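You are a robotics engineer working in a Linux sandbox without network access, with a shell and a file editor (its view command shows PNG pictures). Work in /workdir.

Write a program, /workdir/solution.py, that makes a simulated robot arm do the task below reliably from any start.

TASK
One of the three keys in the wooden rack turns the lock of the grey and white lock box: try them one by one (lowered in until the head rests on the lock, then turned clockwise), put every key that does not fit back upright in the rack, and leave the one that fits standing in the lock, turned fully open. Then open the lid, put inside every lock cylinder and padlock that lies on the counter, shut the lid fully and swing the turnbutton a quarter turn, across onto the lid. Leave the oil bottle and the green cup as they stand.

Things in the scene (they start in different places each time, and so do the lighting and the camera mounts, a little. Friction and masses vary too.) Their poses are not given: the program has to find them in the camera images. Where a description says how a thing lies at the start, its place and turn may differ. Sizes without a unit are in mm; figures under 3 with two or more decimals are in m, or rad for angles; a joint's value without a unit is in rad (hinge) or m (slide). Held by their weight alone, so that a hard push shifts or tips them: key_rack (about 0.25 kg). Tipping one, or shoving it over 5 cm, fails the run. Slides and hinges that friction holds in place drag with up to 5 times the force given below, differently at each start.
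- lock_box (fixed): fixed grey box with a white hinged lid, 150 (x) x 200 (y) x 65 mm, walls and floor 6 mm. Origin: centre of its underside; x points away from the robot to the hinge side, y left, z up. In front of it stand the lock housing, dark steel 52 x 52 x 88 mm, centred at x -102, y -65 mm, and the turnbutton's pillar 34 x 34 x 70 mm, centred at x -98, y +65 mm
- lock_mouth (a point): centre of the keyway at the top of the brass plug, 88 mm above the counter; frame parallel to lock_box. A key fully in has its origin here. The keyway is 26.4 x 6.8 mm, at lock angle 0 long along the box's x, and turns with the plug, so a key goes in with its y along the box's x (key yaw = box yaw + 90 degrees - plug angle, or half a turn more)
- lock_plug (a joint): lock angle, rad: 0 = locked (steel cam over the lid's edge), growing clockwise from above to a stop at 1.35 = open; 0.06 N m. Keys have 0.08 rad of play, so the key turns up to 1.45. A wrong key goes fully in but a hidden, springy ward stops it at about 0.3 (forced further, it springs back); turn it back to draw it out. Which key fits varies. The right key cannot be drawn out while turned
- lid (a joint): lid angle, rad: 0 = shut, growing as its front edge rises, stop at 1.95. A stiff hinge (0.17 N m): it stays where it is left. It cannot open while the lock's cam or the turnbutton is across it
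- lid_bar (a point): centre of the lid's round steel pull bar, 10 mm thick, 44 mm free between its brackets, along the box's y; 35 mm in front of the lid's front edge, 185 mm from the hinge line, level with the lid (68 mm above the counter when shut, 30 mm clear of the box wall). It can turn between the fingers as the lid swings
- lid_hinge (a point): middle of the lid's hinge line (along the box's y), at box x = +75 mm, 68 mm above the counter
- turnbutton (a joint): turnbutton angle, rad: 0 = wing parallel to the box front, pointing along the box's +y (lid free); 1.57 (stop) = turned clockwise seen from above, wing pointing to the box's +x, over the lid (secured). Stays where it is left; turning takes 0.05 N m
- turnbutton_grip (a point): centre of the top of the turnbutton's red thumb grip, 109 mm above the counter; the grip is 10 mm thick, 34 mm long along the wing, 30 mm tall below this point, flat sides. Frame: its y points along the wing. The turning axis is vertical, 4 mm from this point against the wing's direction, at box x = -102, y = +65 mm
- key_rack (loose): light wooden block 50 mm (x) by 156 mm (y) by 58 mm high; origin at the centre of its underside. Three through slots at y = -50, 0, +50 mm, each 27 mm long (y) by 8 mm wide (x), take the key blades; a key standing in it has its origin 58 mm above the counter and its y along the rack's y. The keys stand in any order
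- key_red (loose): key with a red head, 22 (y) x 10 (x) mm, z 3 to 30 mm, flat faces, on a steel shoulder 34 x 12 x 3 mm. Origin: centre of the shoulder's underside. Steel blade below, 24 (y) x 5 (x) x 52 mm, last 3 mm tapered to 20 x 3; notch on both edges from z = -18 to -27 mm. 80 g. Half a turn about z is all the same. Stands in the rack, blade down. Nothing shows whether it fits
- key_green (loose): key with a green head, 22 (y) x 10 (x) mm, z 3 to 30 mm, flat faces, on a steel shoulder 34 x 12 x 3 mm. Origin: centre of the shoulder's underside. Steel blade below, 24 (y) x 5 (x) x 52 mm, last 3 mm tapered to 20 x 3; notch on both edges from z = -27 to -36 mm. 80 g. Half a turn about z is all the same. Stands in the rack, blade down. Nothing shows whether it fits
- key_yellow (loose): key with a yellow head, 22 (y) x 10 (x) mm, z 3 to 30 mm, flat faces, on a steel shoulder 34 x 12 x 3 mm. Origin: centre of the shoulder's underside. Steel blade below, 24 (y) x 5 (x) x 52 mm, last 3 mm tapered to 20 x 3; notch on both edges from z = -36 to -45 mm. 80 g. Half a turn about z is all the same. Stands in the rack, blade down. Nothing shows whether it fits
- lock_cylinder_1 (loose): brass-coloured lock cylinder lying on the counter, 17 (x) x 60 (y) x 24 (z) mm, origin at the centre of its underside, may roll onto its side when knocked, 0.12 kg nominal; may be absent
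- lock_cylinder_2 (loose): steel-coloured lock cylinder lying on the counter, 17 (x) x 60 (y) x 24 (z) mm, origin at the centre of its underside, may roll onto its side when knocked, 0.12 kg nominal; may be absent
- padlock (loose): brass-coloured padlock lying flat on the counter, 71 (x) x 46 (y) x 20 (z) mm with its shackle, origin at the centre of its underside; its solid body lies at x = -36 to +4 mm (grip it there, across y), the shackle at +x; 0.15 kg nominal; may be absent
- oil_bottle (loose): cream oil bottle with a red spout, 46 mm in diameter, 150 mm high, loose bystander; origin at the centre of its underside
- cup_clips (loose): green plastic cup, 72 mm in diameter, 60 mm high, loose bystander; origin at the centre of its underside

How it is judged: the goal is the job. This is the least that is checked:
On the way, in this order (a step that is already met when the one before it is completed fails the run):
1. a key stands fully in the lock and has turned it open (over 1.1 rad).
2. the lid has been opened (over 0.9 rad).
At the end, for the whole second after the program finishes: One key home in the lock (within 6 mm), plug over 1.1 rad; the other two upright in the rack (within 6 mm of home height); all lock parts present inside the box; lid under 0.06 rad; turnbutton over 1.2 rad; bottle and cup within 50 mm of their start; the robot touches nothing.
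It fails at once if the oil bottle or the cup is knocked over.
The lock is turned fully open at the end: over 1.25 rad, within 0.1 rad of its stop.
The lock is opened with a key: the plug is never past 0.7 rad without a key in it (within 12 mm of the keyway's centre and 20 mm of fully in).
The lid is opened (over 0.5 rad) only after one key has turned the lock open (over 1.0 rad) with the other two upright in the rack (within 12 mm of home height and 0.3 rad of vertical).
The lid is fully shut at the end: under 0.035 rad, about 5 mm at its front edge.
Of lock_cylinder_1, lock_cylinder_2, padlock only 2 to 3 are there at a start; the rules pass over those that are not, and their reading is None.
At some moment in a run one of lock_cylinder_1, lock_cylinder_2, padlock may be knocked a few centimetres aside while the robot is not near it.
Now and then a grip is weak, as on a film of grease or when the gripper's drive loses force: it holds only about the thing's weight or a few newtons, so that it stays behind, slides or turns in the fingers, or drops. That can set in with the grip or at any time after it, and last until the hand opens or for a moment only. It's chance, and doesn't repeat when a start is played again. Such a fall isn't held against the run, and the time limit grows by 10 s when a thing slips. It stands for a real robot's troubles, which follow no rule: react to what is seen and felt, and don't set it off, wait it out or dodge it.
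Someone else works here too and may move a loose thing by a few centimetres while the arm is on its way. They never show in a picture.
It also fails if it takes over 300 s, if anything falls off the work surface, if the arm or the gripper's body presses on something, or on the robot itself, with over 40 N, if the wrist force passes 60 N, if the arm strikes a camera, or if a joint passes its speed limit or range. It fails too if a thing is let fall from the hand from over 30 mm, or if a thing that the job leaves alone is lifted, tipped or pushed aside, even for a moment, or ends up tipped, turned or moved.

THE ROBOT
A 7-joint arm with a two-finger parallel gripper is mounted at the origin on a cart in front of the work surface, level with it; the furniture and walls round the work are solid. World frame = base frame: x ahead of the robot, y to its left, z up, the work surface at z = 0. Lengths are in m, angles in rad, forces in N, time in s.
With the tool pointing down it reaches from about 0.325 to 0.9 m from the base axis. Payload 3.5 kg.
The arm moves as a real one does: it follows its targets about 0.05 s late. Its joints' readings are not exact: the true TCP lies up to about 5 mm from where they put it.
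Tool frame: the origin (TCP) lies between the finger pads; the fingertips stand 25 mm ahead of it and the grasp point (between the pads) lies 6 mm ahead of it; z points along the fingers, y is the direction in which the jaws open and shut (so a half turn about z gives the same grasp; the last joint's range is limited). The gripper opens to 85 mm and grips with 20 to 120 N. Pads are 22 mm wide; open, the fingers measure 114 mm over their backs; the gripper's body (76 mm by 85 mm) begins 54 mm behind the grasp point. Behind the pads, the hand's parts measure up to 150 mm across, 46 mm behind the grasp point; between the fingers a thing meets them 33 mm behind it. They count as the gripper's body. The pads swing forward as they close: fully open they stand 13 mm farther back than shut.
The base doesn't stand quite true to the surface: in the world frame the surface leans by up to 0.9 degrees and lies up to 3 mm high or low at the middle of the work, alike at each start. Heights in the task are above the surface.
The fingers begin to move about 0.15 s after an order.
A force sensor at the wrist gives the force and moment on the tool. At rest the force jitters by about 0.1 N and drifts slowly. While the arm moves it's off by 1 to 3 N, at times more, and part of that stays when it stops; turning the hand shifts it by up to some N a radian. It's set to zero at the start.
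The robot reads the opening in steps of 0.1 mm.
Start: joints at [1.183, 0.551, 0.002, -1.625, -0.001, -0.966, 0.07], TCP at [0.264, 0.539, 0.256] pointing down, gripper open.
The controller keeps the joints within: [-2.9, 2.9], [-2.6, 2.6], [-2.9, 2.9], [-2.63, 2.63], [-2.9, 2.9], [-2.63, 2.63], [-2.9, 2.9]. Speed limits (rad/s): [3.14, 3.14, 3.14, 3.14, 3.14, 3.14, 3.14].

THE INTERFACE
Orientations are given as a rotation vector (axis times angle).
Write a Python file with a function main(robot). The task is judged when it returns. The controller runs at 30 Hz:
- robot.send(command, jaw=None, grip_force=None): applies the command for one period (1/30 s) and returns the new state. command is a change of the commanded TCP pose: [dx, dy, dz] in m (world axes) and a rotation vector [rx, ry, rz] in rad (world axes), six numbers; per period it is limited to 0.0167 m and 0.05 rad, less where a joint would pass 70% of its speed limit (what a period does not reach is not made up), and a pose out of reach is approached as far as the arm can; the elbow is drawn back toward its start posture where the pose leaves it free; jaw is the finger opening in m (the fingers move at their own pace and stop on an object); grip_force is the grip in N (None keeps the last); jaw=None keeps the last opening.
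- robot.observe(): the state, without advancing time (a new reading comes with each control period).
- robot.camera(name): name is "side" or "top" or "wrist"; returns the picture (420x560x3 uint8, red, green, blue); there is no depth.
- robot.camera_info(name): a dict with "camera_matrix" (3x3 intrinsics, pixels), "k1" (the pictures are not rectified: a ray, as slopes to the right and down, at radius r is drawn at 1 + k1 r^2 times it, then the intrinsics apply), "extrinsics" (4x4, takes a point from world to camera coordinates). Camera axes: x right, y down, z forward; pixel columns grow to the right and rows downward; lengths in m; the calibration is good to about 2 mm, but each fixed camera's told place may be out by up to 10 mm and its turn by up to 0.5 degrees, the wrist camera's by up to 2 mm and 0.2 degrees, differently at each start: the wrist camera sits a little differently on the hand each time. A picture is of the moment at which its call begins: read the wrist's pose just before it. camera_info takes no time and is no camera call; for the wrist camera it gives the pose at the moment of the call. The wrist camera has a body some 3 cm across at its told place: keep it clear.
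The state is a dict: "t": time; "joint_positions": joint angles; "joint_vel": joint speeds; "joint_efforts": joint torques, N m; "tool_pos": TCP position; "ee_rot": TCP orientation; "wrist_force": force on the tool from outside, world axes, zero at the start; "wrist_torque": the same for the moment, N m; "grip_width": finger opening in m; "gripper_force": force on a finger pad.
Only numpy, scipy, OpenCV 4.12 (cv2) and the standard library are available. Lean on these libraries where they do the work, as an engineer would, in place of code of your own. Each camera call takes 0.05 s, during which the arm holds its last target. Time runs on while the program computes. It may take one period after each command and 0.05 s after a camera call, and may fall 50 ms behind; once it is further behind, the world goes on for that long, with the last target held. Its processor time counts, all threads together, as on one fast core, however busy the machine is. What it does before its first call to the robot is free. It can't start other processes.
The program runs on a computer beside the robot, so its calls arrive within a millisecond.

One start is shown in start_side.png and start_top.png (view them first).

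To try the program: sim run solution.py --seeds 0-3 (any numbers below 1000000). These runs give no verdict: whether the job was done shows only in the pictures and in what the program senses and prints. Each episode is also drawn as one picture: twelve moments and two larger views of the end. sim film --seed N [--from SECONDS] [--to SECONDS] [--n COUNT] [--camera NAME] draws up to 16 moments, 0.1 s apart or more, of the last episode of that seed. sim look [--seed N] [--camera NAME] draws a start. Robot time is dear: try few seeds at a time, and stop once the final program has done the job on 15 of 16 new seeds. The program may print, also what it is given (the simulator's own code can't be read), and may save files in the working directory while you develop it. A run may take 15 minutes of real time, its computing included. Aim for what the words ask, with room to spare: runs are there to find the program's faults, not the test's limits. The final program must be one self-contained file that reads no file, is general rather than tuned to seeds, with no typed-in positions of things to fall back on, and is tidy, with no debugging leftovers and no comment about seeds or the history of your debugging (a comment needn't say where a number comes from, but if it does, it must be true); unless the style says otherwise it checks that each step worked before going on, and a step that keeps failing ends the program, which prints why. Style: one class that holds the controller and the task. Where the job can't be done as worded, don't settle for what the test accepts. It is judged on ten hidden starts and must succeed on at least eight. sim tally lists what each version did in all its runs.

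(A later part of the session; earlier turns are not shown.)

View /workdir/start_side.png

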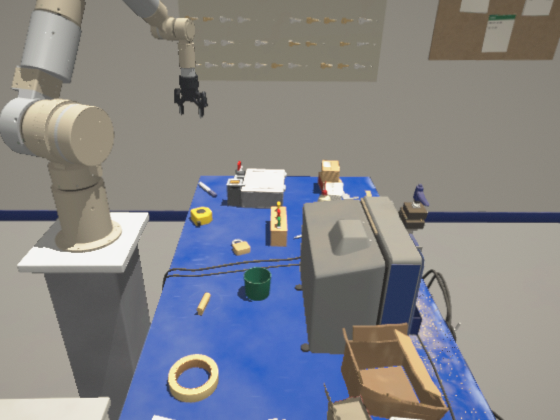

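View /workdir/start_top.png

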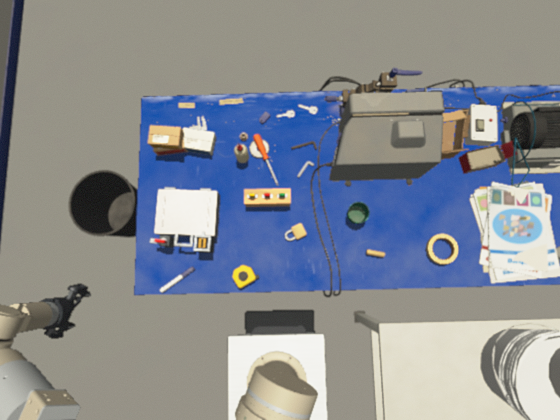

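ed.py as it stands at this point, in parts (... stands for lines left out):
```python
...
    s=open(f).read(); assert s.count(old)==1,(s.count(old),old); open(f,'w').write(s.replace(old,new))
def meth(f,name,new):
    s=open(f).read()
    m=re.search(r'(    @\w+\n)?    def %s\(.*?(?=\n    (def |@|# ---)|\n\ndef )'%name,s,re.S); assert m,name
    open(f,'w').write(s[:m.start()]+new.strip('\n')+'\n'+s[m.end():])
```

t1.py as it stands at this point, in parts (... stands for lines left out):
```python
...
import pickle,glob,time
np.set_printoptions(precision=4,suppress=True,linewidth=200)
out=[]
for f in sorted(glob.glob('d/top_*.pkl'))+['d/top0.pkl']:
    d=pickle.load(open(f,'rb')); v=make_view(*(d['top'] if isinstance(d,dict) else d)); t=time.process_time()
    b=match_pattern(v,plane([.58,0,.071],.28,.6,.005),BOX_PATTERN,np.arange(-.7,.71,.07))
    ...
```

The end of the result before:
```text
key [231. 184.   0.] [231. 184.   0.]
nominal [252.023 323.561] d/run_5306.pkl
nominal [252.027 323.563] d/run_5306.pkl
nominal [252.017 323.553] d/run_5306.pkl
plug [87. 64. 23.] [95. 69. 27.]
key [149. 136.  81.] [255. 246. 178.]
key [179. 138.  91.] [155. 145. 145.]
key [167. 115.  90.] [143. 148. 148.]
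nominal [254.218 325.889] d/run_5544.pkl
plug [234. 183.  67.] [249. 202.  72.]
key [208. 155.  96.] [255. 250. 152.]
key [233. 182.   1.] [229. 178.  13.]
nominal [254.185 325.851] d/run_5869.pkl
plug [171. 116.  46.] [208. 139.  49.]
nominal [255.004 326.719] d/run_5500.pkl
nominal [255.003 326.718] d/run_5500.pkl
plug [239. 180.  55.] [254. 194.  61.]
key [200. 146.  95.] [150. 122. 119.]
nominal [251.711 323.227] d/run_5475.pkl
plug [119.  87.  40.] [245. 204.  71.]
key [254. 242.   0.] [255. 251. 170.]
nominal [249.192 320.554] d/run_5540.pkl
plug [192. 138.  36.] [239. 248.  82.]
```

```bash
cd /workdir; cat > p.py <<'E'
from ed import *
import re
H='head.py'
def fn(name,new):
    s=open(H).read(); m=re.search(r'def %s\(.*?(?=\n\n\n|\Z)'%name,s,re.S); assert m,name
    open(H,'w').write(s[:m.start()]+new.strip('\n')+s[m.end():])
fn('is_yellow','''
def is_yellow(rgb):
    """Purer than brass, which always has some blue in it."""
    return ramp(rgb[..., 2] / (rgb[..., 1] + 1), 0.27, 0.15) * ramp(rgb[..., 1], 50, 80) * (1 - is_green(rgb))
''')
sub(H,'''def is_white(''','''def is_metal(rgb):
    return is_thing(rgb) * ramp(rgb.max(-1), 85, 125)


def is_white(''')
fn('hand_envelope','''
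def hand_envelope(jaw):
    """Points on the outside of the fingers, the hand, the wrist and the camera, in the tool frame."""
    half = jaw / 2
    sections = [(0.0, 0.011, half + 0.009), (0.015, 0.011, half + 0.012), (0.030, 0.014, half + 0.016),
                (0.046, 0.020, half + 0.033), (0.060, 0.020, half + 0.034), (0.075, 0.038, max(half + 0.033, 0.06)),
                (0.095, 0.038, 0.070), (0.150, 0.045, 0.045), (0.250, 0.055, 0.055)]       # behind the tips, half sizes
    points = [[i * x, j * y, FINGERTIP - back] for back, x, y in sections
              for i in (-1, 0, 1) for j in (-1, -0.5, 0, 0.5, 1) if i or abs(j) == 1]
    return np.array(points + [[0.092, j * 0.018, z] for j in (-1, 1) for z in (-0.1, -0.135)])
''')
fn('find_parts','''
def find_parts(view, grid, hidden, least_fill):
    """The lock cylinders and padlocks on a grid laid at half their height, leaving out the hidden solids."""
    rgb = colours(paint_out(view, hidden), grid) * counter_mask(view, grid)[..., None]

    def patch(centre, yaw, x, y, half_y=0.002):
        return colours(view, place(np.r_[centre, yaw], plane(np.array([x, y, 0]), 0.004, half_y, 0.002)))

    def shackle(centre, yaw):
        """How much two steel legs with the counter between them show on one side of a padlock's body."""
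        legs = [is_thing(patch(centre, yaw, 0.031, y, 0.004)).mean(0).max() for y in (-0.014, 0.014)]
        return min(legs) - is_thing(patch(centre, yaw, 0.031, 0)).mean()

    parts = []
    # Brass and steel are also sought apart, since parts that touch make a single blob of metal.
    for kind in (is_metal, is_warm, is_pale):
        for centre, yaw, length, width, fill in blobs(kind(rgb) > 0.5, grid, 0.010):
            if fill < least_fill or any(np.linalg.norm(centre - part.centre) < 0.012 for part in parts):
                continue
            if 0.054 < length < 0.076 and 0.0155 < width < 0.032:
                metal = "brass" if is_warm(patch(centre, yaw, 0, 0, 0.004)).mean() > 0.5 else "steel"
                parts.append(Part(metal + " cylinder", centre, yaw, np.clip(width - 0.001, 0.017, 0.024)))
            elif kind is is_warm and 0.042 < length < 0.060 and 0.035 < width < 0.055:
                yaw = max(yaw + np.arange(4) * np.pi / 2, key=lambda side: shackle(centre, side))
                if shackle(centre, yaw) > 0.4:
                    parts.append(Part("padlock", centre, yaw, 0.046))
    return parts
''')
fn('find_obstacles','''
def find_obstacles(view, grid, hidden):
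    """(footprint, top) of each thing on the counter, taken to be a bit taller than it is wide."""
    things = is_thing(colours(paint_out(view, hidden), grid)) > 0.5
    mask = cut_necks(things & in_picture(view, grid) & counter_mask(view, grid), grid, 0.012)
    thickness = 2 * (grid[1, 0, 0] - grid[0, 0, 0]) * cv2.distanceTransform(np.pad(mask, 1), cv2.DIST_L2, 3)[1:-1, 1:-1]
    count, labels = cv2.connectedComponents(mask)
    return [(cKDTree(grid[labels == label][:, :2]), grid[0, 0, 2] + min(1.3 * thickness[labels == label].max(), 0.3))
            for label in range(1, count)]


def block_obstacle(pose, block):
    x, y, size_x, size_y, _, top = block
    return cKDTree(place(pose, plane(np.array([x, y, 0]), size_x / 2, size_y / 2, 0.002)).reshape(-1, 3)[:, :2]), pose[2] + top
''')
fn('clearance','''
def clearance(pose, jaw, obstacles):
    """Least gap, sideways or overhead, between the hand at a pose and the obstacles; at most 5 cm."""
    points = hand_rotation(pose).apply(hand_envelope(jaw)) + pose[:3]
    gaps = [np.maximum(footprint.query(points[:, :2], distance_upper_bound=0.05)[0], points[:, 2] - top).min()
            for footprint, top in obstacles]
    return min(gaps + [0.05])
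''')
sub(H,'GRIP_FORCE = 80.0','SOFT_GRIP, FIRM_GRIP = 20.0, 60.0')
sub(H,'''RACK = (0, 0, 0.050, 0.156, 0, 0.058)
''','''RACK = (0, 0, 0.050, 0.156, 0, 0.058)
RACKED_KEYS = (0, 0, 0.012, 0.134, 0.058, 0.088)
LOCKED_KEY = (-0.102, -0.065, 0.030, 0.034, 0.088, 0.118)
BUTTON = (-0.100, 0.080, 0.030, 0.064, 0.070, 0.109)
''')
sub(H,'''KEY_CARRY = 0.205             # TCP heights at which the load clears the rack and the box
PART_CARRY = 0.16
''','''KEY_TILT = 0.07               # a key lying flat rests on its shoulder and the end of its blade
KEY_CARRY = 0.2               # TCP heights at which the load clears the rack and the box
PART_CARRY = 0.16
''')
sub(H,'''RACK_PATTERN = framed(is_warm, 0.050, 0.156, 0.012)
''','''RACK_PATTERN = framed(is_warm, 0.050, 0.156, 0.012)


def lying_key_pattern(kind):
    """A key lying flat with its blade toward +x and its head of the given colour class."""
    return ([(kind, 1.6, -0.0165, 0, 0.027, 0.022), (kind, -1.6, -0.0165, 0, 0.043, 0.038),
             (is_pale, 0.3, 0.025, 0, 0.050, 0.022), (is_thing, 0.8, 0.011, 0, 0.082, 0.023),
             (is_thing, -0.8, 0.011, 0, 0.094, 0.037)])
''')
E
python3 p.py; echo >> head.py
cat > body.py <<'E'

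class LockBoxJob:
    """The controller and the task.

    A step that goes wrong raises RuntimeError and is tried again from what the cameras then show;
    one that keeps going wrong raises TimeoutError, which ends the job.
    """

    def __init__(self, robot):
        self.robot = robot
        self.state = robot.observe()
        self.goal = hand_pose(self.position, self.yaw)
        self.commanded = Rotation.from_rotvec(self.state["ee_rot"])
        self.jaw, self.squeeze = JAW_OPEN, SOFT_GRIP
        self.zero = np.zeros(6)             # the wrist reading that counts as no contact
        self.camera_shift = {"wrist": np.zeros(3), "top": np.zeros(3)}     # in the tool and the world frame
        self.box = self.rack = self.button = None
        self.lid = 0.0                      # None while its angle is not known
        self.key_marks = None               # picture rows of the key's head when it was gripped
        self.key_is_out = False             # the gripped key is clear of the rack and the lock

    def say(self, text):
        print(f"[{self.state['t']:5.1f} s] {text}")

    def retry(self, what, attempt):
        """Repeat attempt until it returns something other than None."""
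        failures, reason = 0, "it did not stay done"
        for _ in range(2 * TRIES):
            try:
                result = attempt()
                if result is not None:
                    return result
            except RuntimeError as trouble:
                failures, reason = failures + 1, trouble
                self.say(f"{what}: {trouble}")
                if failures == TRIES:
                    break
        raise TimeoutError(f"could not {what}: {reason}")

    # ------------------------------------------------------------ sensing

    @property
    def position(self):
        return np.asarray(self.state["tool_pos"])

    @property
    def rotation(self):
        return Rotation.from_rotvec(self.state["ee_rot"]).as_matrix()

    @property
    def yaw(self):
        return np.arctan2(self.rotation[1, 0], self.rotation[0, 0])

    @property
    def width(self):
        return self.state["grip_width"]

    @property
    def holding(self):
        return self.jaw == 0 and self.width > 0.004

    @property
    def wrench(self):
        return np.r_[self.state["wrist_force"], self.state["wrist_torque"]] - self.zero

    def tare(self):
        readings = []
        for _ in range(4):
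            self.step()
            readings.append(self.wrench)
        self.zero = self.zero + np.mean(readings, 0)

    def look(self, camera="wrist"):
        self.state = self.robot.observe()
        info = self.robot.camera_info(camera)
        image = np.ascontiguousarray(self.robot.camera(camera))
        shift = self.rotation @ self.camera_shift[camera] if camera == "wrist" else self.camera_shift[camera]
        rot, origin = np.asarray(info["extrinsics"])[:3, :3], np.asarray(info["extrinsics"])[:3, 3]
        return View(image, np.asarray(info["camera_matrix"]), info["k1"], rot, shift - rot.T @ origin)

    def hand_solids(self):
        """The fingers and the palm, which the wrist camera has in its picture."""
        half = self.width / 2
        blocks = [(0, 0, 0.080, 0.150, -0.070, -0.045)]
        for side in (-1, 1):
            blocks += [(0, side * (half + 0.007), 0.028, 0.020, -0.030, FINGERTIP + 0.002),
                       (0, side * (half + 0.018), 0.044, 0.042, -0.070, -0.010)]
        return [corners(block) @ self.rotation.T + self.position for block in blocks]

    # ------------------------------------------------------------ moving

    def step(self, goal=None, trim=(0, 0, 0)):
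        """One control period toward a hand pose; trim shifts the command without changing the goal."""
        goal = self.goal if goal is None else np.array(goal, float)
        rotation = hand_rotation(goal)
        command = np.r_[goal[:3] - self.goal[:3] + trim, (rotation * self.commanded.inv()).as_rotvec()]
        self.state = self.robot.send(command, jaw=self.jaw, grip_force=self.squeeze)
        self.goal, self.commanded = goal, rotation

    def shift(self, offset):
        self.step(displaced(self.goal, offset))

    def wait(self, seconds):
        for _ in range(round(seconds / PERIOD)):
            self.step()

    def move(self, goal, speed=0.3):
        """Go to a hand pose through free space, at no more than the given mean speed."""
        start, way = self.goal, goal - self.goal
        limit = max(CRASH_FORCE, np.linalg.norm(self.wrench[:3]) + 10)
        length = np.linalg.norm(way[:3])
        seconds = max(length / speed, 2.0 * np.sqrt(length), 1.15 * np.linalg.norm(way[3:]), 0.2)
        for u in np.linspace(0, 1, int(seconds / PERIOD) + 2)[1:]:
            self.step(start + way * smooth(u))
            force = self.wrench[:3]
            if np.linalg.norm(force) > limit:
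                self.shift(self.position - self.goal[:3] + 0.004 * force / np.linalg.norm(force))
                self.wait(0.3)
                raise RuntimeError("the hand ran into something")

    def settle(self):
        """Let the arm come to rest and take out what it falls short of the goal."""
        self.wait(0.3)
        for _ in range(4):
            error = self.goal[:3] - self.position
            if np.linalg.norm(error) < 0.0004:
                return
            self.step(trim=0.8 * np.clip(error, -0.005, 0.005))
            self.wait(0.2)
        if np.linalg.norm(self.goal[:3] - self.position) > 0.004:
            raise RuntimeError("the arm cannot reach its goal")

    def rise(self, height):
        if self.goal[2] < height:
            self.move(displaced(self.goal, (height - self.goal[2]) * UP))

    def travel(self, goal, height):
        """Go to a hand pose, crossing at no less than the given height, and come to rest there."""
        self.rise(height)
        self.move(displaced(goal, max(height - goal[2], 0) * UP))
        if goal[2] < height:
            self.move(goal)
        self.settle()

    def touch(self, direction, distance, force, speed=0.02):
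        """Creep along a direction until something pushes back with the given force; True if it did."""
        for _ in range(int(distance / speed / PERIOD) + 1):
            self.shift(direction * speed * PERIOD)
            if -self.wrench[:3] @ direction > force:
                self.ease_off(direction)
                return True
        return False

    def ease_off(self, direction):
        """Back away from a contact just made, until it carries next to no force."""
        self.shift(direction * ((self.position - self.goal[:3]) @ direction))
        self.wait(0.1)
        for _ in range(20):
            if -self.wrench[:3] @ direction < 2.5:
                return
            self.shift(-0.00015 * direction)

    def reach_down(self, pose, what):
        """Come straight down to a pose from just above it, with nothing in the way."""
        self.tare()
        if self.touch(-UP, self.goal[2] - pose[2] - 0.001, 7.0, 0.03):
            self.rise(self.goal[2] + 0.01)
            raise RuntimeError(f"the fingers struck something on the way to the {what}")
        self.step(pose)
        self.settle()

    def feel_counter(self, pose, what):
        """Advance along the fingers to a pose at the counter, touch it and lift the tips just clear."""
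        ahead = hand_rotation(pose).apply(UP)
        self.travel(displaced(pose, -0.035 * ahead), 0)
        self.tare()
        if not self.touch(ahead, 0.028, 5.0, 0.03):
            self.touch(ahead, 0.03, 4.0)
        self.say(f"DBG short {(pose[:3] - self.position) @ ahead:.4f}")
        if (pose[:3] - self.position) @ ahead > 0.008:
            self.move(displaced(self.goal, -0.03 * ahead))
            raise RuntimeError(f"a finger landed on top of something at the {what}")

    def twist(self, axis, yaw, blocked=lambda torque: False, speed=0.45):
        """Turn the hand about an upright axis to a yaw; True if blocked(resisting torque) ends the turn first."""
        sign = np.sign(yaw - self.goal[3])
        while sign * (yaw - self.goal[3]) > 1e-6:
            turn = sign * min(speed * PERIOD, abs(yaw - self.goal[3]))
            self.step(np.r_[axis + (self.goal[:3] - axis) @ axes(turn), self.goal[3] + turn, self.goal[4:]])
            if blocked(-sign * self.wrench[5]):
                return True
        return False

    def set_jaw(self, opening):
        """Move the fingers and wait until they stand still."""
        self.jaw = opening
        self.wait(0.3)
        for _ in range(15):
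            before = self.width
            self.wait(0.1)
            if abs(self.width - before) < 0.0003:
                return

    def grip(self, what, least, most):
        """Shut softly, then tighten. The pads swing forward meanwhile, so the hand gives way upward."""
        self.squeeze = SOFT_GRIP
        self.set_jaw(0.0)
        for self.squeeze in np.r_[np.linspace(SOFT_GRIP, FIRM_GRIP, 6), [FIRM_GRIP] * 6]:
            self.shift(np.clip(0.00003 * (self.wrench[2] - 3), 0, 0.0004) * UP)
        if not least < self.width < most:
            self.let_go()
            raise RuntimeError(f"the fingers did not shut on the {what}")

    def let_go(self, gap=0.018):
        if self.jaw == 0:
            self.set_jaw(min(self.width + gap, JAW_OPEN))
        self.key_is_out = False

    # ------------------------------------------------------------ finding the way about

    @staticmethod
    def spot_rack(top):
        """The rack's rough pose in a top view."""
        centre, yaw, score = match_pattern(top, work_area(RACK[5], 0.004), RACK_PATTERN, np.arange(-1.57, 1.57, 0.08))
        if score < 0.4:
            raise RuntimeError("the top camera does not show the rack")
        return np.r_[centre[:2], 0, yaw]

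    def survey(self):
        """Find the rack and the box; measure the box, and on it the offsets of both cameras."""
        top = self.look("top")
        self.rack = self.spot_rack(top)
        centre, yaw, score = match_pattern(top, work_area(LID[5], 0.005), BOX_PATTERN, np.arange(-0.7, 0.71, 0.07))
        if score < 0.8:
            raise RuntimeError("the top camera does not show the box")
        rough = fit_blocks([top], is_pale, [LID], np.r_[centre[:2], 0, yaw], [0.01, 0.01, 1e-4, 0.1])[0]

        box, views, mounts = rough, [], []
        for turn, point in ((-np.pi / 2, (-0.102, 0.07, 0.21)), (0, (-0.06, -0.03, 0.27)), (0, (-0.14, -0.065, 0.17)),
                            (np.pi / 2, (-0.09, -0.04, 0.22))):
            self.travel(hand_pose(place(box, point), box[3] + turn), 0.16)
            views.append(self.look())
            mounts.append(self.rotation)
            if len(views) == 1:
                mouth = place(box, LOCK_MOUTH)
                plug = match_pattern(views[0], plane(mouth, 0.04, 0.04, 0.001), PLUG_PATTERN, [box[3]])[0]
                box = box + np.r_[plug - mouth, 0]
        box, offset, share = fit_blocks(views, is_thing, [LID, HOUSING], box, [0.02, 0.02, 0.01, 0.1], mounts)
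        if share < 0.3:
            raise RuntimeError("the box does not match its outline in the wrist camera")
        self.box = box
        self.button = self.find_button(views[-1])
        self.camera_shift["wrist"][:2] += offset
        self.camera_shift["top"] += box[:3] - rough[:3]
        self.say(f"the box stands at x {box[0]:.3f}, y {box[1]:.3f}, turned {box[3]:.2f} rad")
        self.say(f"DBG z {box[2]:.4f} offset {offset} share {share:.2f} top {self.camera_shift['top']}")
        return True

    def view_rack(self):
        """Look down on the rack and measure it afresh, since it is loose."""
        for _ in range(4):
            self.travel(hand_pose(place(self.rack, (0, -0.01, KEY_CARRY + 0.005)), self.rack[3] + np.pi / 2), KEY_CARRY)
            view = self.look()
            centre, yaw, _ = match_pattern(view, plane(place(self.rack, (0, 0, RACK[5])), 0.16, 0.16, 0.003),
                                           RACK_PATTERN, self.rack[3] + np.arange(-0.6, 0.61, 0.06))
            rack, _, share = fit_blocks([view], is_warm, [RACK], np.r_[centre[:2], self.rack[2], yaw],
                                        [0.02, 0.02, 0.002, 0.1])
            moved = np.linalg.norm(rack[:2] - self.rack[:2]) > 0.02 or abs(rack[3] - self.rack[3]) > 0.15
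            self.rack = rack
            if share > 0.5 and not moved:
                return view
        raise RuntimeError("the rack does not match its outline in the wrist camera")

    def view_counter(self):
        """Take the arm out of the top camera's way and look."""
        self.rise(KEY_CARRY)
        self.jaw = JAW_OPEN
        self.travel(hand_pose(place(self.box, (-0.1, 0.14, 0.22)), self.box[3] + 0.8), KEY_CARRY)
        top = self.look("top")
        self.rack[[0, 1, 3]] = self.spot_rack(top)[[0, 1, 3]]
        return top

    def counter_height(self, point):
        """The counter's height near a point, from the heights at which the box and the rack stand."""
        between = self.box[:3] - self.rack[:3]
        return self.rack[2] + np.clip(between[2] / between[1], -0.016, 0.016) * (point[1] - self.rack[1])

    def fixtures(self):
        """(pose, block) of the pieces of the box and the rack."""
        blocks = [BOX_BODY, HOUSING, PILLAR, BUTTON] + ([LOCKED_KEY, OPEN_LID] if self.lid else [])
        return [(self.box, block) for block in blocks] + [(self.rack, RACK), (self.rack, RACKED_KEYS)]

    def fixture_solids(self):
        return [place(pose, corners(block, 0.004)) for pose, block in self.fixtures()]

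    def obstacles(self, view, target, hidden=()):
        """All that a view shows round a target solid, with the box and the rack in their true sizes."""
        centre = np.r_[target.mean(0)[:2], self.counter_height(target[0])]
        seen = find_obstacles(view, plane(centre, 0.45, 0.45, 0.003), [target, *hidden, *self.fixture_solids()])
        return seen + [block_obstacle(pose, block) for pose, block in self.fixtures()]

    # ------------------------------------------------------------ the keys
    # A seat is the pose of a key that is home in a slot or in the lock, with its yaw along the blade's width.

    def slot_seat(self, slot):
        return frame(self.rack, (0, slot, RACK[5]), np.pi / 2)

    def lock_seat(self, angle=0.0):
        return frame(self.box, LOCK_MOUTH, -angle)

    @staticmethod
    def find_key(view, colour, seats):
        """Which of the seats a key stands in, and how far above home; None if in none."""
        lifts = np.r_[0, np.arange(0.01, 0.05, 0.003)]
        heads = [place(frame(seat, lift * UP, np.pi / 2), corners(KEY_HEAD)) for lift in lifts for seat in seats]
        best, overlap = best_solid(view, KEYS[colour], heads[:len(seats)])
        if overlap < 0.68:
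            best, overlap = best_solid(view, KEYS[colour], heads)
        print(f"DBG find {colour} {best % len(seats)} {lifts[best // len(seats)]} {overlap:.2f}")
        return (best % len(seats), lifts[best // len(seats)]) if overlap > 0.45 else None

    def keys_in_rack(self):
        """(slot, height above home) of each key that stands in the rack."""
        view = self.view_rack()
        found = {colour: self.find_key(view, colour, [self.slot_seat(slot) for slot in SLOTS]) for colour in KEYS}
        return {colour: (SLOTS[hit[0]], hit[1]) for colour, hit in found.items() if hit}

    def key_in_lock(self, colour):
        """(angle, height above home) of the key if it stands in the lock, else None."""
        seat = min((self.lock_seat(), self.lock_seat(KEY_OPEN)), key=lambda seat: abs(seat[3] - self.goal[3]))
        self.travel(hand_pose(place(seat, (-0.02, 0, 0.112)), seat[3]), 0.19)
        angles = np.arange(-0.1, 1.65, 0.03)
        hit = self.find_key(self.look(), colour, [self.lock_seat(angle) for angle in angles])
        return hit and (angles[hit[0]], hit[1])

    def measure_head(self, view, colour):
        """First row, last row and middle column of the key's head between the fingers."""
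        column, row = np.rint(project(view, self.position + 0.015 * self.rotation[:, 2])).astype(int)
        seen = KEYS[colour](view.image[:, column - 25:column + 26].astype(np.float32))
        strip = seen[:, 19:32].mean(1)
        runs = cv2.connectedComponents((strip[:, None] > 0.25).astype(np.uint8))[1][:, 0]
        near = runs[row - 30:row + 10]
        if not near.any():
            raise RuntimeError("the key's head is not to be seen between the fingers")
        first, last = np.flatnonzero(runs == np.bincount(near[near > 0]).argmax())[[0, -1]]
        across = seen[first + 8:first + 30].sum(0) + 1e-9
        return np.array([first + 2 - strip[first - 2:first + 2].sum(), last - 2 + strip[last - 1:last + 3].sum(),
                         column + np.average(np.arange(-25, 26), weights=across)])

    def head_rows(self, view, slide=0.0, pitch=0.0):
        """The picture rows between which the head of a held key belongs."""
        ends = held_key_points([[0.011, 0, -0.004], [-0.009, 0, -0.029]], slide, pitch)
        return project(view, ends @ self.rotation.T + self.position)[:, 1]

    def key_slip(self, colour):
        """How far the key has slid toward the fingertips, and pitched, since it was gripped."""
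        if not self.holding:
            raise RuntimeError("the key slipped out of the fingers")
        view = self.look()
        moved = self.measure_head(view, colour)[:2] - self.key_marks
        if np.abs(moved).max() < 1.5:
            return 0.0, 0.0
        rows = self.head_rows(view) + moved
        slide, pitch = least_squares(lambda slip: np.r_[self.head_rows(view, *slip) - rows, 5 * slip[1]], [0, 0],
                                     x_scale=[0.01, 0.3], bounds=([-0.008, -0.4], [0.025, 0.4])).x
        self.say(f"DBG key slip {moved} {slide:.4f} {pitch:.3f}")
        return slide, pitch if abs(pitch) > 0.04 else 0.0

    def grip_key(self, colour, seat, lift):
        hold = hand_pose(place(seat, (KEY_HOLD + lift) * UP), seat[3])
        self.jaw = 0.035
        self.travel(displaced(hold, 0.035 * UP), max(0.17, hold[2] + 0.035))
        self.reach_down(hold, "key")
        self.tare()
        self.grip("key's head", 0.007, 0.0115)
        view = self.look()
        marks = self.measure_head(view, colour)
        self.say(f"DBG marks {marks[:2] - self.head_rows(view)}")
        if abs(np.mean(marks[:2] - self.head_rows(view))) > (14 if lift else 8):
            raise RuntimeError("the key sits off-centre between the fingers")
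        self.key_marks = marks[:2]
        # The jaws centre the head, so its column shows what is left of the camera's sideways offset.
        middle = self.position + 0.02 * self.rotation[:, 2]
        aside = (project(view, middle)[0] - marks[2]) * (view.rot @ (middle - view.eye))[2] / view.matrix[0, 0]
        self.camera_shift["wrist"][1] += np.clip(aside, -0.001, 0.001)

    def slide_key(self, distance, force, speed):
        """Raise or lower the key, giving way sideways to the walls round its blade; True if it is stopped."""
        sign = np.sign(distance)
        for _ in range(int(abs(distance) / speed / PERIOD) + 1):
            side = np.array([-self.wrench[4], self.wrench[3]]) / KEY_LEVER      # far less noisy than the force reading
            side -= np.clip(side, -0.06, 0.06)
            self.shift(PERIOD * np.r_[np.clip(0.003 * side, -0.008, 0.008), sign * speed])
            if -sign * self.wrench[2] > force:
                self.ease_off(sign * UP)
                return True
        return False

    def wriggle_key(self, sign):
        """Spiral outward while lightly pressing (sign -1) or pulling (+1); True once the key moves on."""
        start, height = self.goal, self.position[2]
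        for turns in np.arange(0, 5, PERIOD):
            resisted = -sign * self.wrench[2]
            onward = 0.006 if resisted < 1.5 else 0.0004 * (3.0 - resisted)
            around = start[:3] + 0.001 * turns * heading(2 * np.pi * turns)
            self.shift(np.r_[around[:2] - self.goal[:2], sign * onward * PERIOD])
            if sign * (self.position[2] - height) > 0.002:
                self.say(f"DBG wriggle {turns:.2f} {around - start[:3]}")
                return True
        self.move(displaced(start, -sign * 0.001 * UP))
        return False

    def draw_key(self, seat):
        """Pull the gripped key out of a seat; if it is stuck, it goes back down."""
        clear = seat[2] + KEY_HOLD + BLADE + 0.004
        for _ in range(4):
            if not self.slide_key(max(clear - self.goal[2], 0.001), 5.0, 0.035):
                self.key_is_out = True
                return
            if not self.wriggle_key(1):
                break
        self.slide_key(-BLADE, 4.0, 0.02)
        raise RuntimeError("the key is stuck")

    def press_key_home(self, colour, seat):
        """Lower the key, whose blade is over or in a seat, until its head rests; if it will not, draw it out."""
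        self.key_is_out = False
        home = seat[2] + KEY_HOLD
        for _ in range(6):
            self.slide_key(min(home - 0.01 - self.goal[2], -0.001), 4.0, 0.022)
            slide = self.key_slip(colour)[0]
            self.say(f"DBG insert left {self.position[2] - home - slide:.4f} off {local(seat, self.goal[:3])[:2]}")
            if self.position[2] - home - slide < 0.006:
                return
            if not self.wriggle_key(-1):
                break
        self.draw_key(seat)
        raise RuntimeError("the key does not go in")

    def insert_key(self, colour, slot=None):
        """Bring the held key over a slot of the rack, or else over the lock, and lower it home."""
        def hover(seat):
            slide, pitch = self.key_slip(colour)
            pose = hand_pose(place(seat, (BLADE + 0.008) * UP), seat[3], 0, -pitch)
            pose[:3] -= hand_rotation(pose).apply(held_key_points((0, 0, 0), slide, pitch))
            self.travel(pose, self.goal[2])

        hover(self.lock_seat() if slot is None else self.slot_seat(slot))
        # Measured again from this very pose, the seat is free of the arm's own position error.
        view, slack = self.look(), [0.001, 0.001, 1e-5, 0.003]
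        if slot is None:
            seat = frame(fit_blocks([view], is_thing, [LID, HOUSING], self.box, slack)[0], LOCK_MOUTH)
        else:
            self.rack = fit_blocks([view], is_warm, [RACK], self.rack, slack)[0]
            seat = self.slot_seat(slot)
        hover(seat)
        self.tare()
        self.press_key_home(colour, seat)

    def carry_key(self, colour, yaw):
        """Lift the key and take it beside the lock, where its way between rack and lock runs over the counter."""
        self.rise(KEY_CARRY + self.key_slip(colour)[0])
        self.move(hand_pose(np.r_[place(self.box, (-0.102, -0.14, 0))[:2], self.goal[2]], yaw))
        if not self.holding:
            raise RuntimeError("the key slipped out of the fingers")

    def turn_key(self):
        """Turn the seated key clockwise; True if it opens the lock, False if the ward stops it."""
        self.shift(0.0004 * UP)
        start, width, drag = max(self.box[3] - self.goal[3], 0), self.width, [0.0]

        def blocked(torque):
            if self.width > width + 0.002:
                raise RuntimeError("the key pried the fingers apart")
            if self.box[3] - self.yaw > start + 0.2:
                return torque > max(drag[-4:]) + 0.28
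            drag.append(torque)
            return torque > 0.65

        stopped = self.twist(self.goal[:3], self.box[3] - KEY_OPEN - 0.12, blocked, 0.4)
        angle = self.box[3] - self.yaw
        self.say(f"DBG turn {stopped} {angle:.2f} drag {max(drag[-4:]):.2f}")
        if stopped and angle > KEY_OPEN - 0.08:
            self.twist(self.goal[:3], self.goal[3] + 0.05)
            return True
        if stopped and angle < 0.6:
            return False
        raise RuntimeError(f"the key's turn ended unclear at {angle:.2f} rad")

    def turn_key_back(self):
        """Bring the plug to its locked stop and the key to the middle of its play."""
        self.twist(self.goal[:3], self.box[3] + KEY_PLAY, lambda torque: torque > 0.55)
        self.twist(self.goal[:3], self.box[3])
        self.wait(0.2)

    def return_key(self, colour, slot):
        self.view_rack()
        self.insert_key(colour, slot)
        self.let_go()

    def stand_key_up(self, colour):
        """Pick a fallen key off the counter with the hand aslant, tip it upright and leave it in the lock."""
        pattern, top = lying_key_pattern(KEYS[colour]), self.view_counter()
        grid = plane(np.r_[(self.rack[:2] + self.lock_seat()[:2]) / 2, 0.008], 0.25, 0.35, 0.002)
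        centre, yaw, score = match_pattern(paint_out(top, self.fixture_solids()), grid, pattern, np.arange(0, 6.28, 0.15))
        self.say(f"DBG lying {centre} {yaw} {score:.2f}")
        if score < 0.6:
            raise RuntimeError(f"the {colour} key is neither in the rack, in the lock nor on the counter")
        centre[2] = self.counter_height(centre) + 0.008
        self.travel(hand_pose(centre + (-0.05, 0, 0.16), 0), KEY_CARRY)
        view = self.look()
        for half, step, turns in ((0.09, 0.002, np.arange(0, 6.28, 0.1)), (0.07, 0.0007, np.arange(-0.12, 0.13, 0.02))):
            centre, yaw, score = match_pattern(view, plane(centre, half, half, step), pattern, yaw + turns)
        self.say(f"DBG lying {centre} {yaw} {score:.2f}")
        if score < 0.7:
            raise RuntimeError(f"the {colour} key does not lie flat where the top camera showed it")

        lying = np.r_[centre, yaw]
        obstacles = self.obstacles(top, place(lying, corners((0.011, 0, 0.082, 0.034, -0.008, 0.004), 0.008)))
        azimuth, plans = np.arctan2(centre[1], centre[0]), []
        for slant, side in product((0.8, 0.6, 0.45), (1, -1)):
            # The fingers point down and toward the blade; the lowest corner of the pads is beside the head.
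            pose = hand_pose(centre, azimuth + wrap(yaw + (side < 0) * np.pi - azimuth), 0, side * slant)
            corner = place(lying, (-0.004 - 0.022 * np.cos(slant), 0, -0.006))
            pose[:3] = corner - hand_rotation(pose).apply((-side * 0.011, 0, FINGERTIP))
            if abs(pose[3] - azimuth) < WRIST_TURN:
                plans.append((min(clearance(pose, 0.04, obstacles), 0.012) + 0.01 * slant + 0.001 * side, side, pose))
        _, side, pose = max(plans, key=lambda plan: plan[0])
        self.say(f"DBG plan {_:.4f} {side} {pose}")
        self.jaw = 0.04
        self.travel(displaced(pose, -0.035 * hand_rotation(pose).apply(UP)), 0.17)
        self.tare()
        self.feel_counter(pose, "key")
        self.shift(0.002 * UP)
        self.move(np.r_[pose[:2], self.goal[2:]])
        self.grip("key's head", 0.017, 0.026)
        origin = hand_rotation(pose).inv().apply(place(lying, (0, 0, -0.002)) - pose[:3])

        seat = self.lock_seat()
        home = hand_pose(seat, seat[3] - side * np.pi / 2, 0, pose[5] - side * (np.pi / 2 - KEY_TILT))
        home[:3] -= hand_rotation(home).apply(origin)
        self.travel(displaced(home, (BLADE + 0.012) * UP), home[2] + BLADE + 0.035)
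        self.tare()
        for _ in range(6):
            if not self.touch(-UP, self.goal[2] - home[2] - 0.012, 4.0) or not self.wriggle_key(-1):
                break
        self.say(f"DBG stood {self.position[2] - home[2]:.4f}")
        if self.holding and self.position[2] - home[2] > 0.028:
            self.travel(displaced(pose, 0.012 * UP), home[2] + BLADE + 0.035)
        self.let_go(0.014)
        self.move(displaced(self.goal, 0.01 * UP - 0.04 * hand_rotation(self.goal).apply(UP)))
        self.rise(KEY_CARRY + 0.02)
        self.move(hand_pose(place(seat, (0, 0, 0.13)), seat[3]))

    def try_key(self, colour, slot):
        """Try one key. True once it is seen standing open in the lock, False once it is seen back in the rack."""
        fits = None

        def attempt():
            nonlocal fits, slot
            if self.holding and self.key_is_out:
                return self.return_key(colour, slot)
            self.let_go()
            at_lock = np.linalg.norm(self.position[:2] - self.lock_seat()[:2]) < 0.05
            in_lock = self.key_in_lock(colour) if at_lock else None
            in_rack = None if in_lock else self.keys_in_rack().get(colour)
            if not (in_lock or in_rack or at_lock):
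                in_lock = self.key_in_lock(colour)

            if in_lock:
                angle, lift = in_lock
                if fits and angle > KEY_OPEN - 0.17:
                    return True
                self.grip_key(colour, self.lock_seat(0 if lift else angle), lift)
                if fits is not False:
                    self.press_key_home(colour, self.lock_seat())
            elif in_rack:
                slot, lift = in_rack
                if fits is False and not lift:
                    return False
                self.grip_key(colour, self.slot_seat(slot), lift)
                if lift:
                    self.press_key_home(colour, self.slot_seat(slot))
                    return self.let_go()
                self.draw_key(self.slot_seat(slot))
                self.carry_key(colour, self.box[3] + 0.3)
                self.insert_key(colour)
            else:
                return self.stand_key_up(colour)

            slide, pitch = self.key_slip(colour)
            if slide > 0.008 or pitch:
                return self.let_go()        # it is safe in the lock, where it can be gripped afresh
            if fits is not False:
                fits = self.turn_key()
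                self.say(f"the {colour} key {'fits' if fits else 'does not fit'}")
            if fits:
                return self.let_go()
            self.turn_key_back()
            self.draw_key(self.lock_seat())
            self.carry_key(colour, self.box[3] + 0.3)
            return self.return_key(colour, slot)

        return self.retry(f"try the {colour} key", attempt)

    def unlock(self):
        def all_keys():
            found = self.keys_in_rack()
            if len(found) < len(KEYS):
                raise RuntimeError(f"the rack shows only these keys: {list(found)}")
            return found

        keys = sorted(self.retry("find the keys", all_keys).items(), key=lambda item: -item[1][0])
        for colour, (slot, _) in keys + keys:
            if self.try_key(colour, slot):
                return
        raise TimeoutError("none of the keys turns the lock")

    # ------------------------------------------------------------ the lid

    def bar_hold(self, angle):
        """The hand pose that holds the pull bar with the lid at an angle."""
        bar = place(self.box, lid_points((HINGE[0] - BAR_RADIUS, 0, HINGE[2]), angle))
        return hand_pose(bar + 0.004 * UP, self.box[3] + np.pi / 2)

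    def swing_lid(self, start, end):
        """Take the pull bar and lead it round the hinge, giving way to any force across the arc."""
        self.jaw = 0.032 if start < 0.7 else 0.05
        hold = self.bar_hold(start)
        self.travel(displaced(hold, 0.04 * UP), max(hold[2] + 0.05, 0.17))
        self.reach_down(hold, "pull bar")
        self.grip("pull bar", 0.005, 0.014)
        give = self.goal[:3] - hold[:3]
        for u in np.linspace(0, 1, int((abs(end - start) / 0.45 + 0.5) / PERIOD)):
            angle = start + (end - start) * smooth(u)
            along = np.array([np.sin(angle), 0, np.cos(angle)]) @ axes(self.box[3])
            force = self.wrench[:3]
            across = force - along * (force @ along)
            give += 0.0007 * PERIOD * (across - np.clip(across, -2, 2))
            self.step(displaced(self.bar_hold(angle), give))
            if not self.holding:
                raise RuntimeError("the pull bar slipped out of the fingers")
            if np.linalg.norm(force) > 28:
                raise RuntimeError(f"the lid is blocked at {angle:.2f} rad")
        self.wait(0.2)
        self.let_go()

    def measure_lid(self):
        self.let_go()
        self.rise(self.goal[2] + 0.03)
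        self.jaw = JAW_OPEN
        self.travel(hand_pose(place(self.box, (0, 0, 0.35)), self.box[3] + np.pi / 2), 0.31)
        angle, score = find_lid_angle(self.look(), self.box)
        self.say(f"DBG lid {angle:.3f} {score:.2f}")
        if score < 0.5:
            raise RuntimeError("the lid is not to be made out")
        return angle

    def open_lid(self):
        def attempt():
            start, self.lid = self.lid, None
            self.swing_lid(self.measure_lid() if start is None else start, LID_OPEN)
            self.lid = self.measure_lid()
            if abs(self.lid - LID_OPEN) < 0.12:
                self.lid = LID_OPEN
                return True
            raise RuntimeError(f"the lid stands at {self.lid:.2f} rad")

        self.retry("open the lid", attempt)
        self.say("the lid is open")

    def press_lid(self):
        """Press the lid's front down with the fingertips and check the height at which it stops."""
        shut = hand_pose(place(self.box, (-0.06, 0, LID[5] + FINGERTIP)), self.box[3] + np.pi / 2)
        self.rise(0.14)
        self.jaw = 0.004
        self.travel(displaced(shut, 0.025 * UP), 0.14)
        self.tare()
        stopped = self.touch(-UP, 0.035, 12.0, 0.015)
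        gap = self.position[2] - shut[2]
        self.say(f"DBG lid gap {gap:.4f}")
        self.rise(0.16)
        if not stopped or gap > 0.006:
            raise RuntimeError(f"the lid stops {1000 * gap:.0f} mm from shut")

    def shut_lid(self):
        def attempt():
            start, self.lid = self.lid, None
            start = self.measure_lid() if start is None else start
            if start > 0.1:
                self.swing_lid(start, 0.02)
            self.press_lid()
            return True

        self.retry("shut the lid", attempt)
        self.say("the lid is shut")

    # ------------------------------------------------------------ the lock parts

    @staticmethod
    def part_solid(part):
        size = (0.016, 0, 0.074, 0.046) if part.name == "padlock" else (0, 0, 0.062, part.width)
        return place(np.r_[part.centre, part.yaw], corners((*size, -0.012, 0.012), 0.005))

    @staticmethod
    def plan_grip(part, obstacles, yaws):
        """The hand pose across a part that keeps best clear of its neighbours, leaning if it has to."""
        jaw, plans = part.width + 0.014, []
        leans = (0, -0.1, 0.1, -0.2, 0.2) + (() if part.name == "padlock" else (-0.35, 0.35))
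        for (rank, yaw), lean in product(enumerate(yaws), leans):
            # The hand's axis runs through the part, and the lower fingertip is just off the counter.
            pose = hand_pose(part.centre, yaw, lean)
            lowest = hand_rotation(pose).apply(hand_envelope(jaw))[:, 2].min()
            pose[:3] += hand_rotation(pose).apply(UP) * (lowest + 0.010) / np.cos(lean)
            plans.append((min(clearance(pose, jaw, obstacles), 0.015) - 0.015 * abs(lean) - 0.002 * rank, pose))
        print(f"DBG plan {max(plans, key=lambda plan: plan[0])}")
        return max(plans, key=lambda plan: plan[0])[1], jaw

    def pick_part(self, top, part):
        """Measure a part from close by and grip it. Returns it as last seen, or None if it is not there."""
        azimuth = np.arctan2(part.centre[1], part.centre[0])
        yaws = [azimuth + wrap(part.yaw + turn - azimuth) for turn in (0, np.pi)]
        if part.name != "padlock":
            yaws.sort(key=lambda yaw: abs(yaw - 0.5))
        around = self.obstacles(top, self.part_solid(part))
        yaw = self.plan_grip(part, around, [yaw for yaw in yaws if abs(yaw - azimuth) < WRIST_TURN])[0][3]
        if local(self.box, part.centre)[0] > -0.08:      # round the open lid
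            self.move(hand_pose(place(self.box, (-0.08, -0.15, KEY_CARRY)), self.goal[3]))
        for _ in range(4):
            centre = np.r_[part.centre[:2], self.counter_height(part.centre) + 0.012]
            self.travel(hand_pose(centre + 0.145 * UP, yaw), 0.15)
            view, hand = self.look(), self.hand_solids()
            seen = find_parts(view, plane(centre, 0.14, 0.14, 0.001), hand + self.fixture_solids(), 0.68)
            seen = [other for other in seen if (other.name == "padlock") == (part.name == "padlock")]
            if not seen:
                return None
            part = min(seen, key=lambda other: np.linalg.norm(other.centre - centre))
            self.say(f"DBG {part}")
            turn = wrap(part.yaw - yaw, np.pi)
            if abs(yaw + turn - azimuth) > WRIST_TURN + 0.1:
                turn -= np.pi * np.sign(yaw - azimuth)
            yaw += turn
            if np.linalg.norm(part.centre - centre) < 0.012 and abs(turn) < 0.15:
                break
        tall = [(footprint, height) for footprint, height in around if height > 0.2]
        pose, self.jaw = self.plan_grip(part, tall + self.obstacles(view, self.part_solid(part), hand), [yaw])
        self.feel_counter(pose, part.name)
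        self.move(displaced(self.goal, -0.005 * hand_rotation(pose).apply(UP)))
        self.grip(part.name, *((0.036, 0.050) if part.name == "padlock" else (0.010, 0.029)))
        return part

    def stow_part(self, part, spot):
        """Carry the gripped part into the box and set it down at a spot (x, y, turn of the hand)."""
        x, y, turn = spot
        for waypoint in (displaced(self.goal, (PART_CARRY - self.goal[2]) * UP),
                         hand_pose(place(self.box, (-0.03, -0.16, PART_CARRY)), self.box[3] + turn),
                         hand_pose(place(self.box, (x, y, PART_CARRY - 0.01)), self.box[3] + turn),
                         hand_pose(place(self.box, (x, y, 0.125)), self.box[3] + turn)):
            self.move(waypoint)
            if not self.holding:
                raise RuntimeError(f"the {part.name} slipped out of the fingers")
        self.settle()
        floor = self.box[2] + 0.006 + FINGERTIP
        self.tare()
        if not self.touch(-UP, self.goal[2] - floor - 0.02, 5.0, 0.04):
            self.touch(-UP, 0.03, 4.0)
        self.say(f"DBG set down {self.position[2] - floor:.4f} {self.width}")
        self.let_go(0.012)

    def has_come_into_box(self, before, after):
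        """Whether two top views differ inside the box by about a part."""
        inside = place(self.box, plane(0.015 * UP, 0.064, 0.09, 0.002))
        change = colours(after, inside) - colours(before, inside)
        change = np.abs(change - np.median(change, axis=(0, 1))).max(-1)
        self.say(f"DBG change {np.sum(change > 14) * 0.002 ** 2}")
        return np.sum(change > 14) * 0.002 ** 2 > 0.0003

    def stow_parts(self):
        ends = [(-0.003, 0.058, np.pi / 2), (-0.003, -0.058, np.pi / 2)]
        lookalikes = []         # places where the wrist camera found no part
        taken = None            # the part last gripped, and the top view from before that

        def attempt():
            nonlocal taken
            self.let_go(0.012)
            top = self.view_counter()
            parts = [part for part in find_parts(top, work_area(0.012, 0.002), self.fixture_solids(), 0.77)
                     if np.hypot(*part.centre[:2]) < 0.85
                     and sum(np.linalg.norm(part.centre - spot) < 0.015 for spot in lookalikes) < 2]
            if taken and taken[0] not in [part.name for part in parts]:
                if not self.has_come_into_box(taken[1], top):
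                    raise RuntimeError(f"the {taken[0]} is neither in the box nor on the counter")
                self.say(f"the {taken[0]} is in the box")
            taken = None
            if not parts:
                return True
            # The padlock needs room for the fingers on both sides, so it goes in first, in the middle.
            spotted = max(parts, key=lambda part: (part.name == "padlock", -part.centre[0]))
            part = self.pick_part(top, spotted)
            if part is None:
                lookalikes.append(spotted.centre)
                raise RuntimeError(f"from close by there is no {spotted.name} where the top camera showed one")
            taken = (part.name, top)
            if part.name == "padlock":
                shackle_ahead = abs(wrap(part.yaw - self.goal[3])) < np.pi / 2
                return self.stow_part(part, (-0.025 if shackle_ahead else -0.008, 0, 0))
            self.stow_part(part, ends[0])
            return ends.reverse()

        self.retry("stow the lock parts", attempt)

    # ------------------------------------------------------------ the turnbutton

    def find_button(self, view):
        """The turnbutton's angle in a wrist view."""
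        angles = np.arange(-0.1, 1.7, 0.02)
        grips = [place(frame(self.box, BUTTON_AXIS, -angle), corners(THUMB_GRIP)) for angle in angles]
        best, overlap = best_solid(view, is_red, grips)
        self.say(f"DBG button {angles[best]:.2f} {overlap:.2f}")
        if overlap < 0.5:
            raise RuntimeError("the turnbutton is not to be seen")
        return angles[best]

    def set_button(self, target, tolerance):
        def attempt():
            self.let_go()
            above = place(self.box, BUTTON_AXIS) + 0.19 * UP - 0.05 * heading(self.goal[3])
            self.travel(hand_pose(above, self.goal[3]), 0.17)
            angle = self.find_button(self.look())
            if abs(angle - target) < tolerance:
                return True
            grip = frame(frame(self.box, BUTTON_AXIS, -angle), (0, THUMB_GRIP[1], THUMB_GRIP[5] + 0.003), np.pi / 2)
            hold = hand_pose(grip, grip[3])
            self.jaw = 0.03
            self.travel(displaced(hold, 0.035 * UP), 0.16)
            self.reach_down(hold, "turnbutton")
            self.grip("turnbutton", 0.007, 0.014)
            beyond = 0.02 * np.sign(target - angle)
            self.twist(place(self.box, BUTTON_AXIS), self.box[3] + np.pi / 2 - target - beyond,
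                       lambda torque: torque > 0.7)
            self.wait(0.15)
            return self.let_go()

        self.retry("turn the turnbutton", attempt)

    # ------------------------------------------------------------ the job

    def run(self):
        try:
            self.retry("find the box", self.survey)
            self.unlock()
            if self.button > BUTTON_FREE:
                self.set_button(0, BUTTON_FREE)
            self.open_lid()
            self.stow_parts()
            self.shut_lid()
            self.set_button(BUTTON_STOP, 0.12)
            self.say("the turnbutton is across the lid: the job is done")
        except TimeoutError as reason:
            self.say(f"stopped: {reason}")


def main(robot):
    LockBoxJob(robot).run()
E
cat > p.py <<'E'
from ed import *
H='head.py'
sub(H,'from collections import namedtuple\n','from collections import namedtuple\nfrom itertools import product\n')
sub(H,'def hand_rotation(','''def displaced(pose, offset):
    return np.r_[pose[:3] + offset, pose[3:]]


def hand_rotation(''')
sub(H,'def heading(','''def smooth(u):
    return u * u * (3 - 2 * u)


def heading(''')
sub(H,'def lid_points(','''def held_key_points(points, slide, pitch):
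    """Tool coordinates of points on a held key that slid, and pitched about the middle of its pinched face."""
    pivot = (KEY_HOLD - KEY_HEAD[5] + slide + FINGERTIP) / 2 * UP
    return Rotation.from_euler("y", pitch).apply(np.add(points, (KEY_HOLD + slide) * UP) - pivot) + pivot


def lid_points(''')
sub(H,'def silhouette(','''def work_area(height, step):
    """A level grid over what the arm can reach in front of it."""
    return plane(np.array([0.56, 0, height]), 0.3, 0.66, step)


def silhouette(''')
sub(H,"RACK_PATTERN = framed(is_warm, 0.050, 0.156, 0.012)\n","RACK_PATTERN = framed(is_warm, 0.050, 0.156, 0.012)\nPLUG_PATTERN = framed(is_warm, 0.032, 0.022, 0.006)\n")
sub(H,"BUTTON_STOP = 1.57\n","BUTTON_FREE = 0.42            # up to this angle the turnbutton's wing is clear of the lid\nBUTTON_STOP = 1.57\n")
sub(H,"BOX_BODY =","OPEN_LID = (0.097, 0, 0.050, 0.200, 0.065, 0.255)\nBOX_BODY =")
E
python3 p.py; cat > mk.sh <<'E'
cat head.py body.py | grep -v DBG > solution.py; cat head.py body.py devtail.py > dev.py
E
sh mk.sh; cat > t5.py <<'E'
exec(open('solution.py').read())
import pickle,glob
np.set_printoptions(precision=3,suppress=True,linewidth=200)
for f in sorted(glob.glob('d/top_*.pkl')):
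    i=pickle.load(open(f,'rb'))['top']; E=i[1]['extrinsics']; v=View(i[0],i[1]['camera_matrix'],i[1]['k1'],E[:3,:3],-E[:3,:3].T@E[:3,3])
    j=LockBoxJob.__new__(LockBoxJob); j.rack=j.spot_rack(v); c,y,s=match_pattern(v, work_area(LID[5], 0.005), BOX_PATTERN, np.arange(-0.7, 0.71, 0.07)); j.box=np.r_[c[:2],0,y]; j.lid=0
    print(round(s,2),[(p.name,p.centre[:2]) for p in find_parts(v,work_area(.012,.002),j.fixture_solids(),.77)],[round(match_pattern(paint_out(v,j.fixture_solids()),plane(np.array([.5,.12,.008]),.25,.35,.002),lying_key_pattern(k),np.arange(0,6.28,.3))[2],2) for k in KEYS.values()])
E
python3 t5.py | sed 's/np.float32//g;s/array//g'
```

```text
1.36 [('brass cylinder', ([ 0.414, -0.08 ])), ('steel cylinder', ([ 0.336, -0.319])), ('steel cylinder', ([0.826, 0.404]))] [(0.52), (0.52), (0.52)]
1.37 [('brass cylinder', ([ 0.389, -0.317])), ('padlock', ([ 0.484, -0.412])), ('steel cylinder', ([0.839, 0.405]))] [(0.51), (0.51), (0.51)]
1.41 [('steel cylinder', ([ 0.509, -0.007])), ('brass cylinder', ([ 0.487, -0.361])), ('steel cylinder', ([0.828, 0.412]))] [(0.53), (0.53), (0.53)]
1.38 [('brass cylinder', ([ 0.485, -0.036])), ('padlock', ([ 0.476, -0.327])), ('steel cylinder', ([0.832, 0.391]))] [(0.49), (0.49), (0.49)]
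1.35 [('brass cylinder', ([ 0.361, -0.304])), ('padlock', ([0.416, 0.04 ])), ('steel cylinder', ([0.825, 0.398]))] [(0.52), (0.5), (0.5)]
1.3 [('steel cylinder', ([0.497, 0.002])), ('brass cylinder', ([ 0.506, -0.387])), ('padlock', ([ 0.414, -0.392]))] [(0.51), (0.51), (0.51)]
1.34 [('steel cylinder', ([ 0.522, -0.304])), ('brass cylinder', ([ 0.388, -0.36 ])), ('padlock', ([0.477, 0.054])), ('steel cylinder', ([0.846, 0.398]))] [(0.52), (0.52), (0.52)]
1.33 [('brass cylinder', ([0.548, 0.084])), ('steel cylinder', ([ 0.404, -0.345]))] [(0.5), (0.5), (0.5)]
1.34 [('steel cylinder', ([ 0.555, -0.444])), ('brass cylinder', ([ 0.473, -0.383]))] [(0.49), (0.49), (0.49)]
1.37 [('brass cylinder', ([ 0.525, -0.385])), ('steel cylinder', ([ 0.43 , -0.357])), ('padlock', ([ 0.443, -0.092])), ('steel cylinder', ([0.839, 0.402]))] [(0.49), (0.49), (0.49)]
1.32 [('steel cylinder', ([ 0.414, -0.283])), ('brass cylinder', ([ 0.388, -0.374])), ('padlock', ([0.464, 0.027])), ('steel cylinder', ([0.841, 0.405]))] [(0.5), (0.5), (0.5)]
1.34 [('steel cylinder', ([ 0.523, -0.361])), ('brass cylinder', ([ 0.447, -0.09 ])), ('padlock', ([ 0.434, -0.362])), ('steel cylinder', ([0.836, 0.392]))] [(0.5), (0.5), (0.5)]
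1.32 [('brass cylinder', ([ 0.336, -0.408])), ('padlock', ([ 0.521, -0.004])), ('steel cylinder', ([0.841, 0.394]))] [(0.51), (0.51), (0.51)]
1.36 [('steel cylinder', ([ 0.519, -0.355])), ('padlock', ([ 0.455, -0.029])), ('steel cylinder', ([0.848, 0.403]))] [(0.5), (0.5), (0.5)]
1.3 [('steel cylinder', ([0.441, 0.067])), ('padlock', ([ 0.344, -0.33 ])), ('steel cylinder', ([0.837, 0.402])), ('steel cylinder', ([0.446, 0.336]))] [(0.54), (0.54), (0.54)]
1.3 [('brass cylinder', ([ 0.446, -0.338])), ('steel cylinder', ([ 0.404, -0.438])), ('padlock', ([ 0.445, -0.037]))] [(0.49), (0.49), (0.49)]
1.31 [('brass cylinder', ([ 0.557, -0.062])), ('padlock', ([ 0.505, -0.292])), ('steel cylinder', ([0.841, 0.413]))] [(0.5), (0.5), (0.5)]
1.34 [('brass cylinder', ([0.469, 0.01 ])), ('steel cylinder', ([ 0.339, -0.407])), ('padlock', ([ 0.504, -0.488])), ('steel cylinder', ([0.833, 0.413]))] [(0.48), (0.48), (0.48)]
1.34 [('brass cylinder', ([ 0.523, -0.286])), ('steel cylinder', ([ 0.499, -0.023])), ('padlock', ([ 0.462, -0.348])), ('steel cylinder', ([0.847, 0.408]))] [(0.53), (0.53), (0.53)]
1.31 [('brass cylinder', ([ 0.573, -0.09 ])), ('padlock', ([ 0.412, -0.401])), ('steel cylinder', ([0.848, 0.404]))] [(0.48), (0.48), (0.48)]
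```

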